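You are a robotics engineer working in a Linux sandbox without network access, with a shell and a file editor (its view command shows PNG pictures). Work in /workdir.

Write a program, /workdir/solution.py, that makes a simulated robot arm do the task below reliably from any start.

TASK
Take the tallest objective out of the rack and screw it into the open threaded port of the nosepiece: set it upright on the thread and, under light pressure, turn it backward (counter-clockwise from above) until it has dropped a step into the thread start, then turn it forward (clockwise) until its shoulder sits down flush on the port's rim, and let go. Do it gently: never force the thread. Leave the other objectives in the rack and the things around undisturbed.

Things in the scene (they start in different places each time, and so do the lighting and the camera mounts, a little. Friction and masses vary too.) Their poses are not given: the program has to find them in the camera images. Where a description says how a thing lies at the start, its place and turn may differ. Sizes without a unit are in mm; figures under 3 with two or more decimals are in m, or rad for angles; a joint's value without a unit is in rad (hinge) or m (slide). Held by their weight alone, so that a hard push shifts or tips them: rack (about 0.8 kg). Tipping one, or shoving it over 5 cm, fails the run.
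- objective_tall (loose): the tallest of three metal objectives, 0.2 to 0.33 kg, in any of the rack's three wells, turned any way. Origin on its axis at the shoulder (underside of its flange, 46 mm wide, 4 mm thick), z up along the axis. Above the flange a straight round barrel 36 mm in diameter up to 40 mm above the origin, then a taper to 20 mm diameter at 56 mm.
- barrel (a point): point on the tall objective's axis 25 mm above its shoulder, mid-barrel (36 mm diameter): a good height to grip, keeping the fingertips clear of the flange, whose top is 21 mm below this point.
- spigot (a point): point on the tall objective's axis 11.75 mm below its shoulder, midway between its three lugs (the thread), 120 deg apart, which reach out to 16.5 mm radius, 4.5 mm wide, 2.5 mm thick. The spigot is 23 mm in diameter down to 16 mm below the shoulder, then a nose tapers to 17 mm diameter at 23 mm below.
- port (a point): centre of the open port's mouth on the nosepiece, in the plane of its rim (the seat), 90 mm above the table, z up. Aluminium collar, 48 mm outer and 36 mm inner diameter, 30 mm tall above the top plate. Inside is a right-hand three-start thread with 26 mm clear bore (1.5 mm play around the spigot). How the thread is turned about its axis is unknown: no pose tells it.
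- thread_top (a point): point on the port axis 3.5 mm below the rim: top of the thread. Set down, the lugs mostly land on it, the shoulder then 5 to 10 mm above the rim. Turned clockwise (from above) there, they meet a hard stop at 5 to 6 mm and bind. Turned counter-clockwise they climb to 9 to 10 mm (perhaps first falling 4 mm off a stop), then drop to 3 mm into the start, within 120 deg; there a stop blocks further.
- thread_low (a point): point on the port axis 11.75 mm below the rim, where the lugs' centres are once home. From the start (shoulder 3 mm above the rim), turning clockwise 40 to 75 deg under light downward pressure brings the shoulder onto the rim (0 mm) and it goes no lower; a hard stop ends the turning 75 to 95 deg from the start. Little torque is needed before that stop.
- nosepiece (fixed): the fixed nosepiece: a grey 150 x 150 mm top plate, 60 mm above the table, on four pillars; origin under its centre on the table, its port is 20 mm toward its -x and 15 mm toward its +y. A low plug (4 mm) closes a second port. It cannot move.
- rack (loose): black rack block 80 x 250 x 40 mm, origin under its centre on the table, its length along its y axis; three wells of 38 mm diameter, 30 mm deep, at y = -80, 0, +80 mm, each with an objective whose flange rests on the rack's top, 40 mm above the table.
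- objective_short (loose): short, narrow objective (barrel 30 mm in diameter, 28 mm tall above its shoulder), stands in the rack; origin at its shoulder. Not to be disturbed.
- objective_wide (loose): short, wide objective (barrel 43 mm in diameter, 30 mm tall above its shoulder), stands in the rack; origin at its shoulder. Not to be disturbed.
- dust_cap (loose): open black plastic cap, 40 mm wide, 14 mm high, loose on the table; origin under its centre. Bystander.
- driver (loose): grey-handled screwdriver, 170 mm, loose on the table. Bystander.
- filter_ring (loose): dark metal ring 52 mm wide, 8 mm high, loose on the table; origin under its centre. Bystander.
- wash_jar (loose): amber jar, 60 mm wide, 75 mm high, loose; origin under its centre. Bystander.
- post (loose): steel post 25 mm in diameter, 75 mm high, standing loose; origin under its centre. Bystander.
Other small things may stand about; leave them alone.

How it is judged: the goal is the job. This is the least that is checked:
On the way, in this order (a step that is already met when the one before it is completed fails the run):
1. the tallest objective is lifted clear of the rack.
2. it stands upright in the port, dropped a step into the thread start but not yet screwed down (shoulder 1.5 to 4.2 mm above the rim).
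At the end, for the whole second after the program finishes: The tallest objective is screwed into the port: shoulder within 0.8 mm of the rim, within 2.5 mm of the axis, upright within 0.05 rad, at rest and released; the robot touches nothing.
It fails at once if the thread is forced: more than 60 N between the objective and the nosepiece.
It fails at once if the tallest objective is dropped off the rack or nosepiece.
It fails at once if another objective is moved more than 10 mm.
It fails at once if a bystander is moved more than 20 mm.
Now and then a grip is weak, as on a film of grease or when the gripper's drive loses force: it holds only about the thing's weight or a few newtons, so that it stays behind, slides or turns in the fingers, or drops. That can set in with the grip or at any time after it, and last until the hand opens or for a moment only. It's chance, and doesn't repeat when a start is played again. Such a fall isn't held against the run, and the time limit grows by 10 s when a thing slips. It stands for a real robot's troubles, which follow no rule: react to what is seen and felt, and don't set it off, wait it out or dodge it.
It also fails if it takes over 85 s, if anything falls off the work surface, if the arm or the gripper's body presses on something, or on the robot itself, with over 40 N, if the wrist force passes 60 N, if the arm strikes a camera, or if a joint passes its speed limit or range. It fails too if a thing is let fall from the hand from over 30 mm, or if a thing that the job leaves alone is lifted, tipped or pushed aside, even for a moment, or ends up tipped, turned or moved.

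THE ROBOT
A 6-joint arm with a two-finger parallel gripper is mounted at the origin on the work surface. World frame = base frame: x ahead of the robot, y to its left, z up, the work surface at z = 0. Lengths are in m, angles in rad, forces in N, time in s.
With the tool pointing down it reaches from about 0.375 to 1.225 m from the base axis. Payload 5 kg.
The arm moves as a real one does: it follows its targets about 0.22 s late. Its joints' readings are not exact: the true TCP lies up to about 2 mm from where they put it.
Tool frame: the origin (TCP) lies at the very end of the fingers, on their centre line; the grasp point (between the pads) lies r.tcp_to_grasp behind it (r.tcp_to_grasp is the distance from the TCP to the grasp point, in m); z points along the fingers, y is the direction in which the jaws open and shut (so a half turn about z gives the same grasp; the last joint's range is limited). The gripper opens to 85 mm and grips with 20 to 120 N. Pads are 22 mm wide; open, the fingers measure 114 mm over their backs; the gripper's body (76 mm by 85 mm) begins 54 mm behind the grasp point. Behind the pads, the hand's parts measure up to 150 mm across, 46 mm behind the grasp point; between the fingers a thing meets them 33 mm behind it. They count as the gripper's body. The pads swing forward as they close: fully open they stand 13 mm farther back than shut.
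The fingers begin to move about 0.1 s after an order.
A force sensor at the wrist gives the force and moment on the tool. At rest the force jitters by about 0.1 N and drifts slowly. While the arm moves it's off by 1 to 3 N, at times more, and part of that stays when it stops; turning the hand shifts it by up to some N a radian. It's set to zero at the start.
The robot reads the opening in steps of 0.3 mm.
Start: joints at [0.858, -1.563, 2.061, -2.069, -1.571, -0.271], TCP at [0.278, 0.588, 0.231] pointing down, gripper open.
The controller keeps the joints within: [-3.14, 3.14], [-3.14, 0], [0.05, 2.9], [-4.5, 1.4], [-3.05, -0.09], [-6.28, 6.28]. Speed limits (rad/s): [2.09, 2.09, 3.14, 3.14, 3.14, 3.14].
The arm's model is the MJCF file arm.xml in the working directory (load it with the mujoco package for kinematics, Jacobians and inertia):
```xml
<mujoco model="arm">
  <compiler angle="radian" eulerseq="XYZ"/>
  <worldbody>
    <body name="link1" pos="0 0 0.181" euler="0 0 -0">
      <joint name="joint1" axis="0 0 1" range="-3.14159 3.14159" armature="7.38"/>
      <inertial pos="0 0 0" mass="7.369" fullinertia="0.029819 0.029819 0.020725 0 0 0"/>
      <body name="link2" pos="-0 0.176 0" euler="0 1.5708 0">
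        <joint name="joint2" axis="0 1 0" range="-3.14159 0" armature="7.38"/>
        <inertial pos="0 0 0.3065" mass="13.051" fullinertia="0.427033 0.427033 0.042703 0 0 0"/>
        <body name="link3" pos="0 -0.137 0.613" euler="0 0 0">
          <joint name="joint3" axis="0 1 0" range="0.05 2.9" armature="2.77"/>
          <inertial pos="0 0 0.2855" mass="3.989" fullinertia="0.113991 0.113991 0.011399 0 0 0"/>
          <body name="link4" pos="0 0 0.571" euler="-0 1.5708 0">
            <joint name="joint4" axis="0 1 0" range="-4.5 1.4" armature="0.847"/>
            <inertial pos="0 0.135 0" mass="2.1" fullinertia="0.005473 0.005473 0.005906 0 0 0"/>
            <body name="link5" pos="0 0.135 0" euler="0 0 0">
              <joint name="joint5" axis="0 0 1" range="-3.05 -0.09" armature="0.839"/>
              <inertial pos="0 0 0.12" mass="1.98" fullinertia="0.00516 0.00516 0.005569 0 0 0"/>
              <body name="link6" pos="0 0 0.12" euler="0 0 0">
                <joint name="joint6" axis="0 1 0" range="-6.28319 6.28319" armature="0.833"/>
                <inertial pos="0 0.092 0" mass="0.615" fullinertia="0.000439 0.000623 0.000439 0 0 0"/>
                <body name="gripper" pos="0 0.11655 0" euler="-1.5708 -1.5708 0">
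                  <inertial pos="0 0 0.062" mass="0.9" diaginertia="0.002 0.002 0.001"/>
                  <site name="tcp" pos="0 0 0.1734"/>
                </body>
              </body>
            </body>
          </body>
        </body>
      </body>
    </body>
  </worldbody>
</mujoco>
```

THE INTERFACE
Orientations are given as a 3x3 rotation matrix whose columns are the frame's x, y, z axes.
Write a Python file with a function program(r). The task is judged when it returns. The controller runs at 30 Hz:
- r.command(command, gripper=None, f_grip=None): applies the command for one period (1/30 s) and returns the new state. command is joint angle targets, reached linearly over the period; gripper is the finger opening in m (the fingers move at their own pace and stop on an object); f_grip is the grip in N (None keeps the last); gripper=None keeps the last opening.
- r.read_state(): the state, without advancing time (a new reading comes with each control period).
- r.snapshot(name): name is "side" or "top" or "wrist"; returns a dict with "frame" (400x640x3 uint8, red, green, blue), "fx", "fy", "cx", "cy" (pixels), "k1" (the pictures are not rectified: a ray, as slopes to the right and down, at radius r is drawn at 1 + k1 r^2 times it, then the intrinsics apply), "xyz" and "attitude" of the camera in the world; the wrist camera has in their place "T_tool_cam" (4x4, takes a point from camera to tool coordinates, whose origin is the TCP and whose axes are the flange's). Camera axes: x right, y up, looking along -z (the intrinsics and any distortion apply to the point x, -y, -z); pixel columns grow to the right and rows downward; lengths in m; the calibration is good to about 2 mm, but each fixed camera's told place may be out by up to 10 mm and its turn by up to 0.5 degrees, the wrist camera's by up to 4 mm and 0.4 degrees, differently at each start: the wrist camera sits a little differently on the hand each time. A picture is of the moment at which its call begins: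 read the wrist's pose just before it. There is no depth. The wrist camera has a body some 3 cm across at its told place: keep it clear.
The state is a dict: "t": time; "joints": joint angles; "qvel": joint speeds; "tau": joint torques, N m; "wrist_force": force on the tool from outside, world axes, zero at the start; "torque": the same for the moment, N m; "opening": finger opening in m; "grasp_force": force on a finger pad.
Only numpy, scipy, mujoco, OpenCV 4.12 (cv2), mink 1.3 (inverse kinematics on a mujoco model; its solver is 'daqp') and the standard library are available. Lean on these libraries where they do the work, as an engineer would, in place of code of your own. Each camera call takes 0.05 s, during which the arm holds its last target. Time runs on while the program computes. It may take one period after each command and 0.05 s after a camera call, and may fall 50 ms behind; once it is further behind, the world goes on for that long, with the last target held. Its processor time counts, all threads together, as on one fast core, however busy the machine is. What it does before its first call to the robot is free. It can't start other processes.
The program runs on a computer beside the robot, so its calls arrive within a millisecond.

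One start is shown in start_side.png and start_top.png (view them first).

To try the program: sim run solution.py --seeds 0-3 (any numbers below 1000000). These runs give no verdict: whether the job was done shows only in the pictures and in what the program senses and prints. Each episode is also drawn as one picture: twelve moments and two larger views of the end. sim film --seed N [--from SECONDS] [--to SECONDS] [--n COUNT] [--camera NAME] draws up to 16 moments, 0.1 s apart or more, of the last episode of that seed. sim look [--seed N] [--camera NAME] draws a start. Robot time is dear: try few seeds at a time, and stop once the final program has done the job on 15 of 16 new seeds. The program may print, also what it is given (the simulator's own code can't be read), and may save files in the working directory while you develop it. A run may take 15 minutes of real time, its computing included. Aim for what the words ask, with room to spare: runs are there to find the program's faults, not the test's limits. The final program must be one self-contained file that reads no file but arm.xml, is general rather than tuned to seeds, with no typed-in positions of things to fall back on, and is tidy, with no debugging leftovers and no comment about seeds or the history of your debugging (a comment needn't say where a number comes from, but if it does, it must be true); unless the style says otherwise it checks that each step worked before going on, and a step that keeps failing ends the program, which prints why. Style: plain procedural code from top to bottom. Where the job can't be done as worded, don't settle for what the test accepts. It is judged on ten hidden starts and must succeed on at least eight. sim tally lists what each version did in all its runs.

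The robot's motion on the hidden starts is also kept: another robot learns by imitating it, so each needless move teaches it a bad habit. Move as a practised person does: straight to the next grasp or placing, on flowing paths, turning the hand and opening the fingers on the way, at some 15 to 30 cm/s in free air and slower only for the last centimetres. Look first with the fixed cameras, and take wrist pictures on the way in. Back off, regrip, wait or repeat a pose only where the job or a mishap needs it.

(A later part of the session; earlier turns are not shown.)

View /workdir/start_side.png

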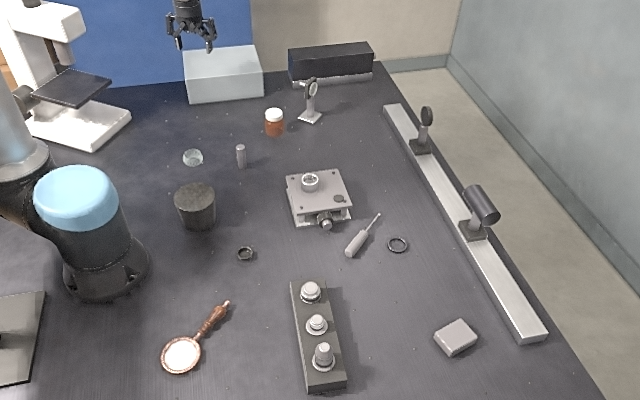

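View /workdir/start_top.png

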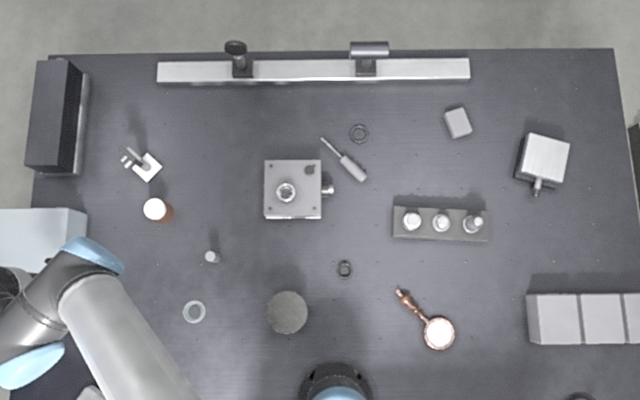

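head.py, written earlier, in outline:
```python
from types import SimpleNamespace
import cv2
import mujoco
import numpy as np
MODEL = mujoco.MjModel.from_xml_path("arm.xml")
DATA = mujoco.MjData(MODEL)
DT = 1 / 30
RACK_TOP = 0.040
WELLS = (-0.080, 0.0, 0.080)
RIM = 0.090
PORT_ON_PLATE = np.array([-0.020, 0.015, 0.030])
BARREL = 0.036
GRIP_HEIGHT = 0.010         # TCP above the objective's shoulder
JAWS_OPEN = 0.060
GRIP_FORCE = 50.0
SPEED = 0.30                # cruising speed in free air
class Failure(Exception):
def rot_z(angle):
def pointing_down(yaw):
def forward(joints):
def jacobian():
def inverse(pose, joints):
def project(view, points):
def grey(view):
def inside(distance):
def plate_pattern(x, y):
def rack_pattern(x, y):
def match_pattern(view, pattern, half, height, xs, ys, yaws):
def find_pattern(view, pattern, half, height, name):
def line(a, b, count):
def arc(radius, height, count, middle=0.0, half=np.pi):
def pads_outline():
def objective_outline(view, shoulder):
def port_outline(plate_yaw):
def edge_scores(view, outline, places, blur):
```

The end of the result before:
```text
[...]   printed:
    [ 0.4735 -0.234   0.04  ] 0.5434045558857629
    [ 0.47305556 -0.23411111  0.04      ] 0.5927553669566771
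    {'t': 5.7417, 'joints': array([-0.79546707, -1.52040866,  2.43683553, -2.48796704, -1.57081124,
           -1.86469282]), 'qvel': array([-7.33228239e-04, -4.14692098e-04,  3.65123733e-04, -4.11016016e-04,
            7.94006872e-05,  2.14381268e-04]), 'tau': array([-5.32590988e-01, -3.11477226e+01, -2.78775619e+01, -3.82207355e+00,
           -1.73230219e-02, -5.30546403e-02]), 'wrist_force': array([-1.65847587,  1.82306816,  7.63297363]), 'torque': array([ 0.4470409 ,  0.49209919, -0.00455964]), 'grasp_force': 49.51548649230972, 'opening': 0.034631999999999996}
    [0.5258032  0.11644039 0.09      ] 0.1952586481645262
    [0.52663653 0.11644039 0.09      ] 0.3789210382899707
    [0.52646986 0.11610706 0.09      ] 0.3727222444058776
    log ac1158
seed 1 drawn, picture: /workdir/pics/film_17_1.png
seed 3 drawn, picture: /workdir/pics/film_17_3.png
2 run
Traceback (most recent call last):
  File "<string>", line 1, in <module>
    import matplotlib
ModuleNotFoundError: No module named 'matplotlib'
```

```bash
cd /workdir; cat > an.py <<'E'
import sys,pickle
from head import *
np.set_printoptions(precision=2,suppress=True,linewidth=220,floatmode='fixed')
def table(h):
    D=pickle.load(open(f'data/run_{h}.pkl','rb'));R=[];pv=None
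    for q,s in D['log']:
        pc,Rc=forward(q);p,A=forward(s['joints']);J=jacobian();DATA.qvel[:]=s['qvel'];mujoco.mj_forward(MODEL,DATA)
        w=np.linalg.solve(J.T,DATA.qfrc_bias-s['tau'])
        R.append(np.r_[s['t'],pc*1e3,p*1e3,np.degrees(np.arctan2(A[1,0],A[0,0]))%360,s['wrist_force'],w,s['torque'],s['opening']*1e3,s['grasp_force']])
    return D,np.array(R)
if __name__=='__main__':
    D,R=table(sys.argv[1]);a,b,k=map(float,sys.argv[2:5])
    for r in R[(R[:,0]>a)&(R[:,0]<b)][::int(k)]:print('%.2f zc %.2f'%(r[0],r[3]),r[4:8],r[8:11],r[11:14],r[14:17],r[19:])
    a=[c['frame'][...,::-1] for c in D['pics'][3:]][:15];a+=[a[0]*0]*(-len(a)%3)
    cv2.imwrite('m.png',np.vstack([np.hstack(a[i:i+3]) for i in range(0,len(a),3)]))
E
python an.py 641378 4.5 6.6 2; echo; python an.py 641378 9 23 5
```

```bash
cd /workdir; python an.py ac1158 10 31 6
```

View /workdir/m.png

```text
4.52 zc 50.00 [ 431.21 -153.10   52.43  100.79] [ 2.46  2.84 -0.23] [ 4.73 -1.99 -8.46] [-0.28  0.40 -0.13] [-0.03 60.09  0.00]
4.58 zc 50.00 [ 431.20 -153.09   51.38  100.79] [ 2.29  2.85 -0.00] [ 2.53 -1.42 -5.32] [-0.11  0.12  0.02] [-0.03 60.09  0.00]
4.65 zc 50.00 [ 431.20 -153.10   50.78  100.79] [2.20 2.58 0.12] [ 1.82 -0.75 -3.17] [-0.09  0.12 -0.01] [-0.03 60.09  0.00]
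4.72 zc 50.00 [ 431.21 -153.10   50.44  100.79] [ 2.06  3.00 -0.25] [ 1.49 -0.08 -2.25] [-0.17  0.05 -0.18] [-0.02 56.54  0.00]
4.78 zc 50.00 [ 431.22 -153.11   50.25  100.79] [ 2.10  3.09 -0.20] [ 0.66 -0.38 -1.19] [-0.03  0.09 -0.00] [-0.03 46.77  0.00]
4.85 zc 50.00 [ 431.21 -153.11   50.14  100.79] [2.26 3.11 0.01] [ 0.22 -0.33 -0.45] [0.02 0.06 0.05] [-0.03 36.70  0.00]
4.92 zc 50.00 [ 431.44 -153.31   50.32  100.80] [-0.11  4.67  8.97] [-1.92  1.48  7.96] [-0.04 -0.02 -0.04] [-0.03 34.63 48.95]
4.98 zc 50.00 [ 431.44 -153.31   50.31  100.80] [-1.12  4.94 10.47] [-2.79  2.02  9.66] [-0.07 -0.02  0.03] [-0.04 34.63 48.97]
5.05 zc 50.00 [ 431.45 -153.32   50.31  100.80] [-1.32  5.42 11.11] [-3.44  2.44 10.84] [ 0.07 -0.05 -0.04] [-0.04 34.63 48.98]
5.12 zc 50.00 [ 431.45 -153.32   50.31  100.80] [-1.32  5.51 11.52] [-3.51  2.47 10.69] [-0.13 -0.08  0.00] [-0.04 34.63 48.99]
5.18 zc 50.00 [ 431.46 -153.32   50.31  100.80] [-1.58  5.67 11.74] [-3.23  2.73 10.87] [-0.21 -0.01 -0.06] [-0.04 34.63 49.01]
5.25 zc 50.00 [ 431.45 -153.32   50.31  100.80] [-1.72  5.56 11.64] [-3.70  2.57 11.84] [ 0.09  0.05 -0.06] [-0.04 34.63 49.02]
5.32 zc 50.00 [ 431.45 -153.31   50.30  100.80] [-1.59  5.59 12.01] [-3.49  2.34 11.04] [-0.05 -0.06  0.07] [-0.03 34.63 49.02]
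5.38 zc 50.00 [ 431.45 -153.32   50.31  100.80] [-1.66  5.67 12.00] [-3.60  2.49 11.37] [-0.05  0.06 -0.01] [-0.05 34.63 49.03]
5.50 zc 50.42 [ 431.45 -153.32   50.30  100.80] [-1.52  5.50 11.68] [-3.51  2.35 10.71] [-0.01 -0.02  0.01] [-0.03 34.63 49.03]
5.57 zc 52.42 [ 431.43 -153.30   50.36  100.80] [1.48 3.71 5.08] [ 1.49 -0.38  0.63] [-0.11  0.13  0.02] [-0.03 34.63 49.21]
5.63 zc 55.73 [ 431.17 -153.06   50.57  100.80] [ 1.99  3.32 -3.32] [  4.22  -2.31 -13.18] [-0.22  0.18  0.02] [-0.02 34.63 50.01]
5.70 zc 60.82 [ 431.01 -152.93   51.63  100.79] [ 1.70  2.90 -3.74] [  6.29  -3.39 -16.34] [-0.39  0.41  0.05] [-0.03 34.63 50.02]
5.77 zc 67.75 [ 430.96 -152.90   53.88  100.79] [ 1.97  3.10 -3.73] [  8.05  -3.57 -19.37] [-0.62  0.48 -0.09] [-0.04 34.63 50.02]
5.83 zc 76.37 [ 430.96 -152.90   57.49  100.79] [ 2.23  3.02 -3.87] [  8.46  -4.41 -20.19] [-0.39  0.61  0.02] [-0.02 34.63 50.03]
5.90 zc 86.36 [ 431.00 -152.93   62.62  100.79] [ 1.45  3.59 -4.16] [  8.09  -3.93 -19.66] [-0.45  0.44  0.01] [-0.03 34.63 50.03]
5.97 zc 97.22 [ 431.06 -152.98   69.28  100.79] [ 0.87  2.85 -4.27] [  6.67  -3.25 -17.07] [-0.45  0.40 -0.04] [-0.03 34.63 50.03]
6.03 zc 108.28 [ 431.16 -153.07   77.35  100.79] [ 2.20  2.20 -2.74] [  4.35  -2.17 -12.83] [-0.37  0.18  0.05] [-0.04 34.63 50.03]
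6.10 zc 118.78 [ 431.27 -153.16   86.53  100.79] [ 1.81  3.49 -3.67] [ 1.62 -0.38 -7.56] [-0.33 -0.08 -0.10] [-0.03 34.63 50.03]
6.17 zc 128.14 [ 431.38 -153.26   96.37  100.79] [ 2.34  2.63 -3.31] [-1.93  0.66 -2.39] [-0.12 -0.47  0.07] [-0.03 34.63 50.03]
6.28 zc 137.62 [ 431.53 -153.38  113.34  100.80] [ 2.12  3.02 -2.56] [-11.95   6.23  16.59] [ 0.28 -1.19  0.06] [-0.03 34.63 50.03]
6.35 zc 145.26 [ 431.53 -153.29  121.30  100.80] [ 1.38  2.73 -3.85] [-4.18 -0.46 -0.73] [ 0.37 -0.88  0.10] [-0.02 34.63 50.03]
6.42 zc 148.15 [ 431.62 -152.82  128.80  100.80] [ 2.01  3.22 -2.47] [-11.37  -3.64   5.22] [ 2.01 -2.23  0.25] [-0.03 34.63 50.03]
6.48 zc 149.58 [ 432.26 -151.48  135.49  100.79] [ 2.24  2.03 -3.39] [-16.97  -6.70   8.65] [ 3.06 -3.46  0.57] [-0.03 34.63 50.03]
6.55 zc 149.98 [ 433.57 -148.64  140.65  100.79] [ 1.76  3.24 -2.17] [-20.28 -10.85   8.39] [ 4.24 -4.42  0.85] [-0.03 34.63 50.03]

9.03 zc 113.27 [585.88 147.15 120.00 100.79] [ 2.27  2.60 -3.86] [ 2.15  0.42 -6.97] [-0.19  0.12 -0.06] [-0.03 34.63 50.03]
9.20 zc 113.00 [585.83 147.15 114.93 100.79] [ 2.45  3.02 -2.87] [ 1.75  0.35 -6.76] [-0.21 -0.10 -0.13] [-0.02 34.63 50.03]
9.37 zc 113.00 [585.86 147.15 113.29 100.79] [ 2.12  3.08 -2.96] [ 0.92  0.15 -4.46] [-0.04  0.06 -0.03] [-0.02 34.63 50.03]
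9.53 zc 113.00 [585.88 147.15 112.88 100.80] [ 1.99  3.11 -3.12] [ 0.22  0.10 -3.54] [-0.08 -0.03 -0.04] [-0.03 34.63 50.03]
9.75 zc 113.00 [585.88 147.15 112.77 100.79] [ 2.13  3.16 -2.78] [ 0.14 -0.04 -3.39] [-0.08 -0.02  0.01] [-0.03 34.63 50.03]
9.92 zc 112.73 [585.88 147.15 112.73 100.80] [ 1.99  3.06 -2.99] [ 0.09 -0.01 -3.35] [ 0.02 -0.06  0.05] [-0.05 34.63 50.03]
10.08 zc 112.40 [585.89 147.15 112.53 100.79] [ 2.31  3.08 -2.80] [-0.01  0.17 -3.32] [-0.00 -0.03 -0.01] [-0.02 34.63 50.03]
10.25 zc 112.07 [585.89 147.15 112.23 100.79] [ 2.25  2.97 -2.98] [ 0.51  0.28 -3.40] [-0.05  0.17  0.03] [-0.03 34.63 50.03]
10.42 zc 111.73 [585.88 147.16 111.90 100.80] [ 2.28  3.14 -3.05] [ 0.20 -0.01 -3.56] [ 0.03 -0.06 -0.00] [-0.03 34.63 50.03]
10.58 zc 111.40 [585.88 147.16 111.57 100.80] [ 2.38  3.12 -2.94] [-0.00 -0.14 -3.35] [ 0.02 -0.08  0.04] [-0.03 34.63 50.03]
10.75 zc 111.07 [585.88 147.15 111.24 100.79] [ 2.45  3.17 -3.01] [ 0.15 -0.01 -3.51] [-0.01 -0.05  0.05] [-0.03 34.63 50.03]
10.92 zc 110.73 [585.89 147.15 110.91 100.79] [ 2.53  3.14 -3.02] [ 0.30  0.07 -3.34] [-0.02  0.02 -0.01] [-0.03 34.63 50.03]
11.08 zc 110.40 [585.89 147.15 110.58 100.79] [ 2.27  3.21 -2.75] [ 0.06 -0.07 -3.12] [ 0.14  0.01 -0.05] [-0.03 34.63 50.03]
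11.25 zc 110.07 [585.88 147.16 110.24 100.79] [ 2.50  3.05 -3.02] [ 0.14  0.21 -3.40] [-0.12 -0.03 -0.11] [-0.04 34.63 50.03]
11.42 zc 109.73 [585.89 147.15 109.92 100.79] [ 2.50  2.98 -3.19] [ 0.19  0.09 -3.27] [-0.00  0.04 -0.06] [-0.03 34.63 50.03]
11.58 zc 109.40 [585.89 147.15 109.58 100.80] [ 2.69  2.92 -3.06] [ 0.14  0.27 -3.41] [-0.07 -0.01 -0.07] [-0.04 34.63 50.03]
11.75 zc 109.07 [585.89 147.15 109.25 100.80] [ 2.53  2.99 -3.21] [ 0.28  0.27 -2.99] [-0.07  0.17 -0.16] [-0.04 34.63 50.03]
11.92 zc 108.73 [585.88 147.15 108.91 100.79] [ 2.25  2.85 -3.27] [ 0.31  0.23 -3.47] [-0.14  0.05 -0.12] [-0.04 34.63 50.03]
12.08 zc 108.40 [585.89 147.15 108.57 100.80] [ 2.54  2.53 -3.35] [ 0.20  0.18 -3.38] [ 0.04 -0.05 -0.11] [-0.02 34.63 50.03]
12.25 zc 108.07 [585.88 147.16 108.24 100.80] [ 2.47  2.85 -3.16] [ 0.27  0.13 -3.30] [-0.01  0.05 -0.00] [-0.05 34.63 50.03]
12.42 zc 107.73 [585.89 147.16 107.92 100.80] [ 2.27  2.48 -2.86] [ 0.14 -0.05 -3.42] [ 0.02 -0.08 -0.06] [-0.02 34.63 50.03]
12.58 zc 107.40 [585.88 147.16 107.58 100.79] [ 2.30  2.97 -2.97] [ 0.11  0.11 -3.21] [0.10 0.10 0.01] [-0.03 34.63 50.03]
12.75 zc 107.07 [585.89 147.15 107.24 100.80] [ 1.91  2.81 -2.67] [ 0.15  0.16 -3.42] [ 0.01 -0.05 -0.01] [-0.04 34.63 50.03]
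12.92 zc 106.73 [585.88 147.16 106.91 100.80] [ 2.08  2.99 -2.62] [ 0.34  0.24 -3.32] [-0.01  0.13 -0.03] [-0.02 34.63 50.03]
13.08 zc 106.40 [585.89 147.15 106.58 100.79] [ 2.06  3.05 -2.75] [ 0.29  0.10 -3.27] [-0.14  0.10 -0.00] [-0.03 34.63 50.03]
13.25 zc 106.07 [585.88 147.16 106.24 100.80] [ 2.22  3.04 -2.73] [ 0.11 -0.03 -3.12] [-0.03  0.06  0.07] [-0.04 34.63 50.03]
13.42 zc 105.73 [585.89 147.15 105.91 100.79] [ 2.10  2.89 -2.79] [ 0.36 -0.08 -3.52] [ 0.10 -0.01  0.00] [-0.03 34.63 50.03]
13.58 zc 105.40 [585.89 147.15 105.58 100.80] [ 1.97  2.91 -2.74] [ 0.22  0.19 -3.24] [ 0.04  0.04 -0.01] [-0.03 34.63 50.03]
13.75 zc 105.07 [585.88 147.16 105.24 100.80] [ 2.30  3.07 -2.77] [ 0.49 -0.06 -3.08] [ 0.12  0.18 -0.02] [-0.03 34.63 50.03]
13.92 zc 104.73 [585.89 147.15 104.91 100.79] [ 2.16  3.31 -3.02] [ 0.21  0.12 -3.15] [ 0.05  0.09 -0.02] [-0.03 34.63 50.03]
14.08 zc 104.40 [585.89 147.16 104.58 100.79] [ 2.30  3.28 -2.94] [ 0.06  0.06 -3.49] [ 0.03 -0.08 -0.05] [-0.02 34.63 50.03]
14.25 zc 104.07 [585.88 147.15 104.24 100.80] [ 2.24  3.22 -2.78] [ 0.22  0.08 -3.54] [ 0.14 -0.11  0.01] [-0.04 34.63 50.03]
14.42 zc 103.73 [585.88 147.16 103.91 100.80] [ 1.93  3.18 -3.30] [ 0.31 -0.01 -3.32] [-0.02  0.06  0.01] [-0.02 34.63 50.03]
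14.58 zc 103.40 [585.90 147.15 103.59 100.80] [ 1.77  3.31 -2.62] [ 0.23 -0.02 -2.76] [ 0.05  0.06 -0.10] [-0.03 34.63 50.03]
14.75 zc 103.20 [586.03 147.15 103.40 100.80] [1.41 3.10 0.49] [-0.63  0.32 -0.03] [-0.12 -0.06 -0.12] [-0.02 34.63 50.12]
14.92 zc 103.20 [586.13 147.15 103.32 100.80] [0.90 3.45 2.15] [-0.99  0.20  2.05] [-0.14  0.06 -0.05] [-0.02 34.63 50.31]
15.08 zc 103.20 [586.18 147.14 103.31 100.80] [0.69 3.14 2.73] [-1.29 -0.11  2.34] [ 0.09 -0.06  0.01] [-0.03 34.63 50.36]
15.25 zc 103.20 [586.18 147.14 103.29 100.80] [0.69 3.32 2.63] [-1.06  0.34  2.61] [-0.20  0.11 -0.05] [-0.02 34.63 50.37]
15.42 zc 103.20 [586.18 147.14 103.30 100.80] [0.74 3.15 2.77] [-1.56  0.02  2.60] [-0.02 -0.14 -0.01] [-0.02 34.63 50.37]
15.58 zc 103.20 [586.18 147.14 103.29 100.86] [0.56 2.90 2.59] [-1.17  0.42  2.81] [-0.06  0.18 -0.25] [-0.03 34.63 50.37]
15.75 zc 103.20 [586.21 147.14 103.31 101.14] [0.94 3.41 2.07] [-0.81 -0.13  2.18] [ 0.05 -0.02  0.03] [-0.04 34.63 50.38]
15.92 zc 103.20 [586.23 147.14 103.31 101.25] [1.19 3.47 2.10] [-0.63  0.04  1.90] [ 0.00 -0.09 -0.00] [-0.04 34.63 50.38]
16.13 zc 103.17 [586.22 147.14 103.31 101.26] [0.87 3.30 2.01] [-0.49 -1.06  2.05] [0.37 0.05 0.66] [-0.03 34.63 50.39]
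16.30 zc 103.08 [586.27 147.14 103.31  99.99] [1.70 3.61 2.23] [-0.12 -0.99  2.12] [0.29 0.06 0.71] [-0.01 34.63 50.39]
16.47 zc 103.01 [586.32 147.14 103.28  97.29] [1.75 2.73 2.25] [ 0.09 -0.38  2.76] [0.13 0.05 0.27] [-0.01 34.63 50.41]
16.63 zc 102.94 [586.36 147.14 103.25  94.13] [1.71 2.78 3.38] [-0.04  0.23  3.10] [-0.01 -0.07 -0.01] [-0.01 34.63 50.46]
16.80 zc 102.89 [586.41 147.13 103.25  90.84] [1.30 2.02 4.69] [-0.23 -0.14  4.45] [ 0.14 -0.06  0.15] [ 0.01 34.63 50.57]
16.97 zc 102.84 [586.48 147.11 103.24  87.51] [1.50 1.03 4.93] [ 0.42 -0.36  4.46] [0.10 0.21 0.06] [-0.01 34.63 50.57]
17.13 zc 102.79 [586.43 147.12 103.14  84.18] [1.19 2.10 3.41] [0.32 0.22 3.40] [-0.04  0.26 -0.04] [-0.01 34.63 50.52]
17.30 zc 102.71 [586.31 147.14 102.98  80.85] [1.43 1.01 1.71] [0.29 0.01 1.73] [0.04 0.05 0.04] [-0.01 34.63 50.45]
17.47 zc 102.61 [586.22 147.14 102.81  77.51] [1.64 1.12 0.78] [ 0.36 -0.17  0.56] [0.15 0.10 0.02] [-0.02 34.63 50.36]
17.63 zc 102.50 [586.16 147.14 102.66  74.18] [ 0.72  0.85 -0.26] [0.36 0.23 0.00] [-0.04  0.15 -0.12] [-0.01 34.63 50.32]
17.80 zc 102.37 [586.09 147.15 102.48  70.85] [ 0.60  0.93 -0.60] [ 0.44 -0.16 -1.11] [0.10 0.02 0.15] [-0.00 34.63 50.28]
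17.97 zc 102.24 [586.04 147.14 102.31  67.51] [ 0.69  0.65 -1.64] [ 0.44 -0.17 -1.70] [0.08 0.09 0.12] [ 0.01 34.63 50.20]
18.13 zc 102.10 [586.00 147.15 102.15  64.18] [ 0.33  0.29 -1.86] [ 0.29  0.31 -2.25] [-0.16 -0.03 -0.02] [-0.00 34.63 50.13]
18.30 zc 101.95 [585.96 147.15 101.96  60.85] [ 0.33  0.14 -2.36] [ 0.16  0.03 -2.59] [-0.11  0.02  0.05] [-0.01 34.63 50.06]
18.47 zc 101.79 [585.93 147.15 101.79  57.51] [-0.58 -0.39 -2.30] [ 0.02 -0.02 -3.14] [ 0.08 -0.11  0.02] [ 0.00 34.63 50.00]
18.63 zc 101.63 [585.92 147.15 101.62  54.18] [-0.49 -0.34 -3.02] [ 0.25 -0.23 -3.23] [ 0.08 -0.03  0.10] [ 0.00 34.63 49.98]
18.80 zc 101.47 [585.89 147.15 101.44  50.85] [-0.66 -0.49 -3.18] [-0.02  0.14 -3.12] [-0.06 -0.02  0.01] [-0.01 34.63 50.00]
18.97 zc 101.30 [585.89 147.15 101.27  47.51] [-1.27 -0.82 -3.13] [ 0.18  0.02 -2.96] [-0.01  0.19  0.06] [ 0.00 34.63 50.00]
19.13 zc 101.13 [585.88 147.15 101.10  44.18] [-1.76 -1.37 -3.23] [ 0.25 -0.22 -3.14] [0.07 0.08 0.09] [ 0.01 34.63 50.01]
19.30 zc 100.96 [585.89 147.15 100.94  40.85] [-1.66 -0.98 -3.65] [ 0.24 -0.16 -3.33] [0.03 0.04 0.18] [ 0.00 34.63 50.01]
19.47 zc 100.80 [585.96 147.16 100.85  37.51] [-2.88 -1.32 -0.94] [-0.15  0.25 -1.26] [-0.02  0.08  0.04] [ 0.01 34.63 50.14]
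19.63 zc 100.68 [586.07 147.15 100.80  34.18] [-3.70 -1.01  1.03] [-0.64  0.24  0.79] [-0.01  0.07  0.04] [ 0.03 34.63 50.38]
19.80 zc 100.60 [586.16 147.16 100.78  30.85] [-3.49 -1.62  2.54] [-0.96  0.25  2.46] [ 0.06  0.07 -0.09] [ 0.02 34.63 50.54]
19.97 zc 100.53 [586.24 147.15 100.77  27.52] [-4.42 -0.68  3.91] [-1.29  0.15  3.43] [ 0.02 -0.08  0.02] [ 0.03 34.63 50.65]
20.13 zc 100.48 [586.30 147.16 100.76  24.18] [-5.41 -0.47  4.81] [-1.43 -0.29  4.37] [ 0.25 -0.06  0.14] [ 0.03 34.63 50.74]
20.30 zc 100.44 [586.35 147.16 100.76  20.85] [-5.61 -0.88  4.65] [-1.44  0.31  5.29] [ 0.20  0.10 -0.03] [ 0.03 34.63 50.80]
20.47 zc 100.40 [586.42 147.15 100.75  17.52] [-3.56 -1.14  3.23] [0.14 0.15 3.39] [ 0.15 -0.23  0.00] [ 0.06 34.63 50.66]
20.63 zc 100.34 [586.51 147.12 100.73  14.19] [-3.35 -2.49  3.29] [ 1.38 -1.14  2.99] [0.39 0.04 0.79] [ 0.69 34.63 50.58]
20.80 zc 100.34 [586.53 147.10 100.71  11.43] [-4.07 -3.23  4.06] [ 1.08 -0.48  3.38] [-0.06 -0.05  0.72] [ 1.53 34.63 50.67]
20.97 zc 100.34 [586.52 147.10 100.70  10.39] [-4.23 -3.01  4.15] [ 0.67 -1.84  3.97] [ 0.17 -0.01  1.51] [ 1.73 34.63 50.70]
21.13 zc 100.34 [586.53 147.09 100.71  10.10] [-4.36 -3.09  4.28] [ 0.57 -2.00  4.26] [ 0.30 -0.02  1.63] [ 1.76 34.63 50.70]
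21.35 zc 100.34 [586.19 147.13 100.40   9.98] [-5.07 -0.78  0.06] [ 0.15  0.33 -1.11] [ 0.01 -0.12 -0.20] [-0.03 42.92  0.00]
21.52 zc 100.34 [586.13 147.15 100.34   9.97] [-4.92 -0.85  0.22] [ 0.08  0.07 -0.27] [ 0.01 -0.08  0.02] [-0.01 60.09  0.00]
21.68 zc 100.37 [586.13 147.14 100.33   9.96] [-4.76 -0.79  0.35] [ 0.18  0.06 -0.19] [-0.07 -0.02 -0.07] [-0.02 60.09  0.00]
21.85 zc 105.44 [586.07 147.14 100.67   9.96] [-4.81 -0.87  0.23] [ 2.58  0.27 -4.52] [-0.12  0.16  0.04] [-0.02 60.09  0.00]
22.02 zc 125.23 [586.00 147.13 105.82   9.96] [-5.24 -0.69 -1.05] [  5.99   0.59 -11.77] [-0.11 -0.13  0.08] [-0.02 60.09  0.00]
22.18 zc 156.78 [586.14 147.12 122.50   9.96] [-4.82 -0.13 -0.98] [ 4.02  0.55 -9.61] [-0.28 -0.33 -0.03] [-0.01 60.09  0.00]
22.35 zc 184.93 [586.55 147.12 149.48   9.96] [-5.48 -1.38  0.65] [-1.92 -0.38  0.86] [ 0.14 -0.48  0.02] [-0.02 60.09  0.00]
22.52 zc 198.36 [586.73 147.12 176.06   9.96] [-5.11 -1.40  1.02] [-5.06 -0.56  8.57] [ 0.26 -0.16  0.05] [-0.01 60.09  0.00]
22.68 zc 200.00 [586.56 147.14 192.27   9.96] [-4.42 -1.14  1.09] [-4.18 -0.42  8.20] [ 0.22  0.06 -0.02] [-0.01 60.09  0.00]
22.85 zc 200.00 [586.30 147.15 198.04   9.96] [-4.43 -0.63  0.17] [-1.48 -0.11  2.70] [0.08 0.03 0.04] [-0.02 60.09  0.00]
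```

```text
10.01 zc 113.00 [526.28 116.13 112.87  61.26] [ 0.00 -0.37 -2.56] [ 0.20 -0.03 -2.45] [-0.00  0.01 -0.04] [ 0.01 34.63 49.94]
10.21 zc 112.87 [526.29 116.13 112.84  61.26] [-0.03 -0.22 -2.48] [-0.05  0.17 -2.25] [-0.00  0.01  0.01] [ 0.01 34.63 49.94]
10.41 zc 112.47 [526.29 116.12 112.66  61.26] [-0.05 -0.29 -2.73] [ 0.06 -0.23 -2.39] [0.15 0.01 0.14] [ 0.01 34.63 49.94]
10.61 zc 112.07 [526.30 116.12 112.31  61.26] [-0.06 -0.20 -2.67] [ 0.36  0.09 -2.64] [ 0.03 -0.01  0.02] [ 0.01 34.63 49.94]
10.81 zc 111.67 [526.29 116.13 111.92  61.26] [-0.17 -0.14 -2.71] [ 0.08  0.21 -2.31] [0.03 0.05 0.01] [ 0.00 34.63 49.94]
11.01 zc 111.27 [526.29 116.13 111.53  61.26] [ 0.06 -0.00 -2.65] [ 0.15  0.25 -2.49] [-0.12  0.06 -0.03] [ 0.00 34.63 49.94]
11.21 zc 110.87 [526.29 116.13 111.12  61.26] [ 0.12 -0.14 -2.66] [ 0.36  0.09 -2.56] [-0.02  0.05 -0.08] [ 0.00 34.63 49.94]
11.41 zc 110.47 [526.29 116.13 110.72  61.26] [-0.02 -0.09 -2.80] [-0.11 -0.10 -2.47] [-0.01 -0.05  0.06] [ 0.01 34.63 49.94]
11.61 zc 110.07 [526.30 116.12 110.32  61.26] [-0.18 -0.10 -2.87] [ 0.12  0.15 -2.42] [-0.03 -0.01 -0.07] [ 0.00 34.63 49.94]
11.81 zc 109.67 [526.29 116.13 109.92  61.26] [-0.55 -0.13 -3.13] [ 0.09  0.13 -2.22] [-0.10  0.09  0.00] [ 0.00 34.63 49.94]
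12.01 zc 109.27 [526.27 116.13 109.51  61.26] [-0.36 -0.27 -2.95] [-0.17 -0.13 -2.18] [0.05 0.03 0.08] [-0.02 34.63 49.94]
12.21 zc 108.87 [526.26 116.13 109.10  61.26] [-0.77 -0.12 -2.53] [-0.30 -0.16 -2.12] [0.06 0.07 0.04] [ 0.01 34.63 49.91]
12.41 zc 108.47 [526.24 116.12 108.70  61.26] [-0.68 -0.68 -2.39] [-0.43 -0.24 -1.55] [-0.02  0.23  0.04] [ 0.02 34.63 49.92]
12.61 zc 108.07 [526.24 116.11 108.29  61.26] [-1.09 -0.48 -2.37] [-0.89 -0.60 -1.82] [ 0.10 -0.01  0.07] [ 0.03 34.63 49.94]
12.81 zc 107.67 [526.21 116.10 107.87  61.26] [-1.14 -0.80 -2.47] [-0.66 -0.72 -1.93] [0.01 0.16 0.01] [ 0.02 34.63 49.95]
13.01 zc 107.27 [526.21 116.10 107.47  61.26] [-1.06 -0.76 -2.65] [-0.66 -0.55 -2.17] [0.06 0.07 0.02] [ 0.03 34.63 49.95]
13.21 zc 106.87 [526.21 116.10 107.07  61.26] [-1.26 -0.58 -2.53] [-0.63 -0.65 -2.26] [0.06 0.08 0.11] [ 0.03 34.63 49.95]
13.41 zc 106.47 [526.21 116.10 106.68  61.26] [-1.07 -0.96 -2.82] [-0.70 -0.54 -1.84] [-0.06  0.15 -0.04] [ 0.03 34.63 49.95]
13.61 zc 106.07 [526.22 116.09 106.28  61.26] [-1.03 -0.68 -3.04] [-0.97 -0.69 -1.86] [0.01 0.09 0.03] [ 0.03 34.63 49.95]
13.81 zc 105.67 [526.25 116.09 105.93  61.26] [-2.33 -0.94  0.27] [-1.41 -0.14  0.42] [-0.22  0.13 -0.13] [ 0.04 34.63 50.00]
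14.01 zc 105.67 [526.39 116.07 105.80  61.26] [-4.21 -0.85  4.73] [-3.64 -0.80  4.98] [-0.14  0.13  0.05] [ 0.01 34.63 50.46]
14.21 zc 105.67 [526.43 116.06 105.78  61.26] [-4.86 -0.83  5.83] [-4.47 -0.78  6.14] [-0.03  0.01 -0.02] [ 0.00 34.63 50.61]
14.41 zc 105.67 [526.43 116.07 105.77  61.26] [-4.77 -0.79  5.89] [-4.63 -0.58  6.46] [-0.07  0.04  0.01] [ 0.00 34.63 50.64]
14.61 zc 105.67 [526.44 116.06 105.77  61.26] [-4.75 -0.60  6.07] [-4.53 -0.85  6.73] [0.01 0.09 0.02] [ 0.00 34.63 50.65]
14.81 zc 105.72 [526.50 116.03 105.81  61.93] [-3.50 -1.77  5.33] [-3.34 -0.36  5.68] [-0.34  0.04 -0.59] [-0.02 34.63 50.72]
15.01 zc 105.75 [526.66 116.00 105.95  64.26] [-2.79 -1.87  5.43] [-2.02 -0.83  6.06] [-0.21  0.03 -0.27] [-0.06 34.63 50.72]
15.21 zc 105.81 [526.80 116.00 106.11  67.12] [-2.82 -0.96  7.64] [-1.94 -0.79  7.49] [-0.04  0.01 -0.06] [-0.06 34.63 50.82]
15.41 zc 105.91 [526.87 116.00 106.26  70.10] [-2.76 -0.59  9.13] [-2.65 -0.83  9.79] [ 0.02  0.17 -0.04] [-0.08 34.63 51.03]
15.61 zc 106.04 [526.91 116.01 106.42  73.10] [-4.03 -0.47 10.98] [-3.60 -0.70 11.26] [ 0.01  0.10 -0.01] [-0.09 34.63 51.26]
15.81 zc 106.21 [526.92 115.99 106.58  76.09] [-4.72 -1.07 12.53] [-4.25 -0.76 12.51] [-0.22  0.16 -0.16] [-0.11 34.63 51.41]
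16.01 zc 106.40 [526.89 115.98 106.74  79.09] [-6.10 -1.35 13.47] [-5.58 -0.95 13.86] [-0.12  0.21 -0.14] [-0.13 34.63 51.53]
16.21 zc 106.60 [526.85 115.98 106.93  82.09] [-6.97 -1.27 14.76] [-6.67 -1.21 15.12] [-0.17  0.27 -0.12] [-0.14 34.63 51.62]
16.41 zc 106.83 [526.81 115.97 107.12  85.09] [-8.71 -1.65 15.16] [-6.98 -1.10 15.19] [-0.25  0.25 -0.19] [-0.13 34.63 51.67]
16.61 zc 107.06 [526.78 115.96 107.32  88.09] [-8.41 -1.20 14.71] [-7.50 -1.61 14.70] [-0.20  0.03 -0.12] [-0.13 34.63 51.64]
16.81 zc 107.29 [526.75 115.97 107.52  91.09] [-8.67 -1.25 13.69] [-7.31 -1.17 14.90] [-0.23  0.32 -0.12] [-0.12 34.63 51.61]
17.01 zc 107.50 [526.73 115.98 107.72  94.09] [-8.12 -0.72 14.40] [-7.39 -1.38 14.67] [-0.09  0.24 -0.16] [-0.12 34.63 51.58]
17.21 zc 107.71 [526.73 115.99 107.93  97.09] [-7.35 -0.98 13.54] [-6.97 -1.18 13.81] [-0.26  0.16 -0.18] [-0.13 34.63 51.54]
17.41 zc 107.90 [526.73 115.99 108.13 100.09] [-7.83 -0.85 13.00] [-6.35 -1.09 13.46] [-0.13  0.18 -0.16] [-0.10 34.63 51.51]
17.61 zc 108.09 [526.75 116.00 108.34 103.09] [-7.72 -0.21 13.31] [-6.38 -0.60 13.46] [-0.24  0.19 -0.08] [-0.11 34.63 51.48]
17.81 zc 108.29 [526.77 116.02 108.54 106.10] [-7.40  0.22 13.18] [-6.00 -0.43 13.13] [-0.18  0.06 -0.11] [-0.11 34.63 51.48]
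18.01 zc 108.47 [526.78 116.01 108.73 109.10] [-7.12 -0.65 12.43] [-6.00 -0.46 13.01] [-0.18  0.13 -0.21] [-0.10 34.63 51.47]
18.21 zc 108.66 [526.76 115.99 108.92 112.09] [-7.15 -1.49 13.37] [-6.75 -1.18 13.28] [-0.27 -0.05 -0.16] [-0.12 34.63 51.47]
18.41 zc 108.86 [526.73 115.96 109.09 115.09] [-8.27 -1.85 13.16] [-6.68 -1.68 13.29] [-0.29  0.11 -0.06] [-0.12 34.63 51.47]
18.61 zc 109.05 [526.73 115.93 109.28 118.09] [-7.30 -1.97 12.12] [-6.34 -2.53 12.56] [-0.26  0.15 -0.06] [-0.11 34.63 51.42]
18.81 zc 109.21 [526.74 115.87 109.45 121.09] [-7.30 -2.97 10.90] [-5.43 -3.23 11.48] [-0.23  0.13 -0.21] [-0.10 34.63 51.36]
19.01 zc 109.36 [526.75 115.84 109.60 124.09] [-7.15 -4.06 10.35] [-5.05 -3.81 10.63] [-0.23  0.08 -0.20] [-0.11 34.63 51.36]
19.21 zc 109.49 [526.77 115.81 109.74 127.09] [-5.27 -4.61  8.57] [-4.00 -4.79  8.97] [-0.11  0.04 -0.07] [-0.07 34.63 51.04]
19.41 zc 109.56 [526.81 115.77 109.83 130.08] [-3.51 -5.62  5.94] [-1.69 -5.32  6.45] [-0.04  0.14 -0.06] [-0.05 34.63 50.74]
19.61 zc 109.60 [526.84 115.77 109.92 133.08] [-3.40 -5.07  5.67] [-1.47 -5.19  5.88] [ 0.03 -0.01 -0.09] [-0.05 34.63 50.73]
19.81 zc 109.64 [526.78 115.79 109.90 136.09] [-1.98 -5.47  3.91] [-0.63 -5.19  4.20] [-0.06  0.08 -0.05] [-0.03 34.63 50.57]
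20.01 zc 109.44 [526.28 116.08 109.47 139.02] [-2.44  0.02 -2.30] [-0.56 -2.07 -2.20] [0.40 0.09 0.80] [ 0.02 34.63 50.02]
20.21 zc 109.04 [526.28 116.11 109.24 140.38] [-2.58 -0.35 -2.64] [-0.05 -0.40 -2.27] [-0.04  0.13  0.16] [ 0.02 34.63 49.98]
20.41 zc 108.64 [526.27 116.12 108.87 140.69] [-2.70 -0.14 -2.75] [-0.08 -0.33 -2.41] [ 0.14 -0.01  0.05] [ 0.02 34.63 49.97]
20.61 zc 108.24 [526.28 116.11 108.49 140.75] [-2.30 -0.20 -2.45] [ 0.09 -0.24 -2.46] [-0.03  0.04  0.01] [ 0.01 34.63 49.97]
20.81 zc 107.84 [526.29 116.10 108.10 140.76] [-2.52 -0.57 -2.57] [-0.25 -0.72 -2.24] [-0.05 -0.09 -0.03] [ 0.03 34.63 49.97]
21.01 zc 107.44 [526.28 116.09 107.70 140.76] [-2.68 -0.66 -2.30] [-0.04 -0.82 -1.74] [0.16 0.18 0.06] [ 0.03 34.63 49.97]
21.21 zc 107.04 [526.28 116.08 107.30 140.76] [-2.67 -0.88 -2.11] [-0.61 -1.07 -1.66] [ 0.12 -0.00  0.04] [ 0.05 34.63 49.99]
21.41 zc 106.64 [526.27 116.07 106.90 140.76] [-2.92 -1.15 -1.79] [-0.57 -1.09 -1.45] [0.13 0.14 0.07] [ 0.04 34.63 50.01]
21.61 zc 106.29 [526.27 116.07 106.51 140.76] [-3.15 -1.23 -1.77] [-0.65 -0.83 -1.49] [0.02 0.08 0.00] [ 0.04 34.63 50.01]
21.81 zc 105.89 [526.26 116.09 106.12 140.76] [-1.98 -0.11 -3.57] [ 0.88  0.32 -4.35] [-0.13  0.02 -0.08] [ 0.03 34.63 50.04]
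22.01 zc 105.49 [526.24 116.12 105.70 140.76] [-2.00 -0.22 -2.77] [-0.08 -0.10 -2.76] [-0.04 -0.02 -0.04] [ 0.02 34.63 50.05]
22.21 zc 105.09 [526.28 116.12 105.34 140.76] [-2.07 -0.29 -2.55] [ 0.08 -0.16 -2.50] [ 0.00  0.03 -0.03] [ 0.02 34.63 50.08]
22.41 zc 104.69 [526.27 116.12 104.93 140.76] [-2.29 -0.05 -2.29] [ 0.00  0.15 -2.61] [-0.07 -0.03 -0.11] [ 0.01 34.63 50.08]
22.61 zc 104.29 [526.27 116.12 104.54 140.76] [-2.16 -0.31 -2.43] [ 0.18 -0.10 -2.48] [0.02 0.12 0.00] [ 0.00 34.63 50.08]
22.81 zc 103.89 [526.28 116.12 104.14 140.76] [-2.16 -0.07 -2.48] [ 0.04 -0.21 -2.55] [ 0.00 -0.03  0.02] [ 0.02 34.63 50.08]
23.01 zc 103.49 [526.27 116.12 103.73 140.76] [-1.81 -0.23 -2.43] [-0.12 -0.07 -2.10] [0.01 0.12 0.06] [ 0.02 34.63 50.08]
23.21 zc 103.09 [526.28 116.12 103.34 140.76] [-1.94  0.00 -2.12] [ 0.18 -0.08 -2.53] [-0.06  0.08 -0.02] [ 0.01 34.63 50.09]
23.41 zc 102.91 [526.41 116.09 103.10 140.84] [-2.87 -0.38  1.21] [-1.12  1.00  1.39] [-0.56 -0.01 -0.71] [ 0.01 34.63 50.35]
23.61 zc 102.90 [526.55 116.04 103.05 142.06] [-2.53 -1.10  1.78] [-0.57 -1.52  1.97] [ 0.06 -0.01  0.28] [ 0.00 34.63 50.54]
23.81 zc 102.90 [526.58 116.03 103.04 142.61] [-2.77 -0.70  2.18] [-0.41 -1.33  2.42] [0.06 0.09 0.10] [-0.00 34.63 50.57]
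24.06 zc 102.87 [526.60 116.03 103.04 142.72] [-2.81 -0.68  2.13] [-0.61 -2.32  2.43] [ 0.32 -0.00  0.77] [ 0.00 34.63 50.57]
24.26 zc 102.77 [526.58 116.06 103.00 140.99] [-3.80 -0.02  3.39] [-1.60 -1.30  3.83] [0.24 0.06 0.40] [ 0.04 34.63 50.68]
24.46 zc 102.71 [526.57 116.05 102.93 137.52] [-4.85 -1.00  5.45] [-2.60 -0.95  5.47] [0.04 0.14 0.13] [ 0.06 34.63 50.88]
24.66 zc 102.69 [526.60 116.01 102.94 133.62] [-5.55 -1.77  6.98] [-3.75 -1.73  7.12] [-0.07  0.04  0.08] [ 0.04 34.63 51.08]
24.86 zc 102.65 [526.56 115.97 102.85 129.64] [-4.21 -1.50  3.95] [-2.74 -2.28  4.79] [0.02 0.03 0.02] [ 0.04 34.63 50.85]
25.06 zc 102.59 [526.51 115.98 102.77 125.64] [-4.45 -0.55  4.34] [-2.66 -1.79  4.34] [-0.19  0.10  0.14] [ 0.03 34.63 50.81]
25.26 zc 102.51 [526.44 116.02 102.63 121.64] [-3.26 -1.28  1.87] [-2.29 -1.29  2.62] [-0.00 -0.01 -0.05] [ 0.01 34.63 50.79]
25.46 zc 102.39 [526.39 116.07 102.48 117.65] [-2.65 -0.12  0.50] [-1.07 -0.64  0.30] [-0.15 -0.07  0.09] [-0.00 34.63 50.43]
25.66 zc 102.23 [526.33 116.11 102.29 113.65] [-1.51  0.08 -1.17] [-0.40 -0.17 -1.46] [-0.01  0.00 -0.00] [ 0.01 34.63 50.24]
25.86 zc 102.05 [526.30 116.12 102.09 109.65] [-0.59 -0.32 -2.38] [ 0.23 -0.14 -2.63] [ 0.04 -0.03  0.04] [-0.01 34.63 50.13]
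26.06 zc 101.85 [526.29 116.13 101.90 105.65] [-0.99  0.34 -3.61] [ 0.20  0.24 -2.48] [-0.01  0.01 -0.04] [ 0.01 34.63 50.12]
26.26 zc 101.64 [526.29 116.13 101.69 101.65] [-0.73  0.50 -2.26] [ 0.01 -0.11 -2.42] [ 0.07  0.05 -0.02] [ 0.01 34.63 50.12]
26.46 zc 101.43 [526.29 116.13 101.49  97.65] [-0.42  0.57 -2.68] [ 0.37  0.13 -2.46] [-0.06  0.11 -0.02] [-0.00 34.63 50.12]
26.66 zc 101.23 [526.28 116.13 101.27  93.65] [-0.57  0.61 -2.64] [ 0.16 -0.17 -2.15] [0.10 0.17 0.08] [ 0.01 34.63 50.12]
26.86 zc 101.03 [526.29 116.12 101.08  89.65] [-0.65 -0.14 -2.59] [ 0.12  0.12 -2.39] [-0.10  0.03 -0.08] [ 0.00 34.63 50.13]
27.06 zc 100.82 [526.29 116.12 100.88  85.65] [-0.17 -0.23 -2.86] [ 0.21  0.07 -2.59] [-0.05  0.00  0.01] [ 0.01 34.63 50.12]
27.26 zc 100.62 [526.29 116.12 100.67  81.65] [-1.04  0.31 -3.60] [ 0.18 -0.07 -2.85] [ 0.07 -0.12 -0.08] [ 0.00 34.63 50.12]
27.46 zc 100.41 [526.29 116.13 100.47  77.65] [-0.31  0.26 -2.72] [ 0.07 -0.11 -1.88] [0.12 0.05 0.03] [ 0.01 34.63 50.20]
27.66 zc 100.22 [526.46 116.12 100.41  73.65] [-0.35 -0.57  0.35] [ 0.03 -0.13  0.73] [ 0.08 -0.01  0.09] [ 0.01 34.63 50.37]
27.86 zc 100.10 [526.62 116.09 100.38  69.65] [-0.49 -0.69  2.85] [-0.18 -0.09  2.98] [0.04 0.14 0.02] [ 0.01 34.63 50.68]
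28.06 zc 100.02 [526.73 116.07 100.37  65.65] [-0.79 -0.38  4.33] [-0.26 -0.46  4.49] [0.19 0.11 0.10] [ 0.02 34.63 50.85]
28.26 zc 100.00 [526.66 116.09 100.33  61.65] [-6.55 -0.84 11.04] [-6.30 -0.29 12.06] [0.24 0.18 0.12] [ 0.12 34.63 51.55]
28.46 zc 100.15 [526.45 116.02 100.33  57.66] [-11.80  -2.95  16.41] [-11.92  -3.45  17.05] [0.23 0.06 0.70] [ 0.64 34.63 52.11]
28.66 zc 100.15 [526.39 115.94 100.34  54.58] [-10.52  -5.09  13.84] [-10.57  -3.23  14.41] [-0.18  0.10  0.96] [ 1.50 34.63 51.81]
28.86 zc 100.15 [526.38 115.95 100.35  53.69] [-10.05  -5.02  13.20] [-10.25  -4.51  13.90] [0.23 0.15 1.58] [ 1.65 34.63 51.73]
29.11 zc 100.15 [526.38 115.95 100.35  53.50] [-9.68 -4.79 13.23] [-9.83 -4.75 13.14] [0.29 0.01 1.66] [ 1.68 34.63 51.71]
29.31 zc 100.15 [526.48 116.11 100.17  53.43] [ 0.25 -0.08 -0.38] [0.20 0.09 0.02] [0.04 0.08 0.05] [-0.00 59.79  0.00]
29.51 zc 100.18 [526.47 116.11 100.15  53.43] [ 0.22 -0.04 -0.40] [ 0.22  0.06 -0.32] [-0.07 -0.07 -0.04] [ 0.00 60.09  0.00]
29.71 zc 107.93 [526.40 116.11 100.88  53.43] [ 0.52 -0.22 -0.63] [ 3.95  0.35 -7.67] [-0.17 -0.13 -0.03] [-0.01 60.09  0.00]
29.91 zc 136.98 [526.35 116.11 110.77  53.43] [ 1.95 -1.24 -0.59] [  7.48   0.80 -14.01] [-0.47 -0.01 -0.03] [-0.01 60.09  0.00]
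30.11 zc 175.06 [526.77 116.07 137.87  53.43] [ 0.45 -0.24 -0.32] [ 0.90  0.53 -3.94] [-0.15 -0.48 -0.13] [ 0.00 60.09  0.00]
30.31 zc 196.92 [527.13 116.03 171.28  53.43] [-0.70 -1.56 -0.04] [-6.18 -0.37  9.05] [ 0.27 -0.30 -0.09] [-0.01 60.09  0.00]
30.51 zc 200.00 [526.92 116.07 192.22  53.43] [-0.16 -0.40 -0.73] [-5.28 -0.72  8.86] [ 0.34 -0.09  0.08] [ 0.01 60.09  0.00]
```

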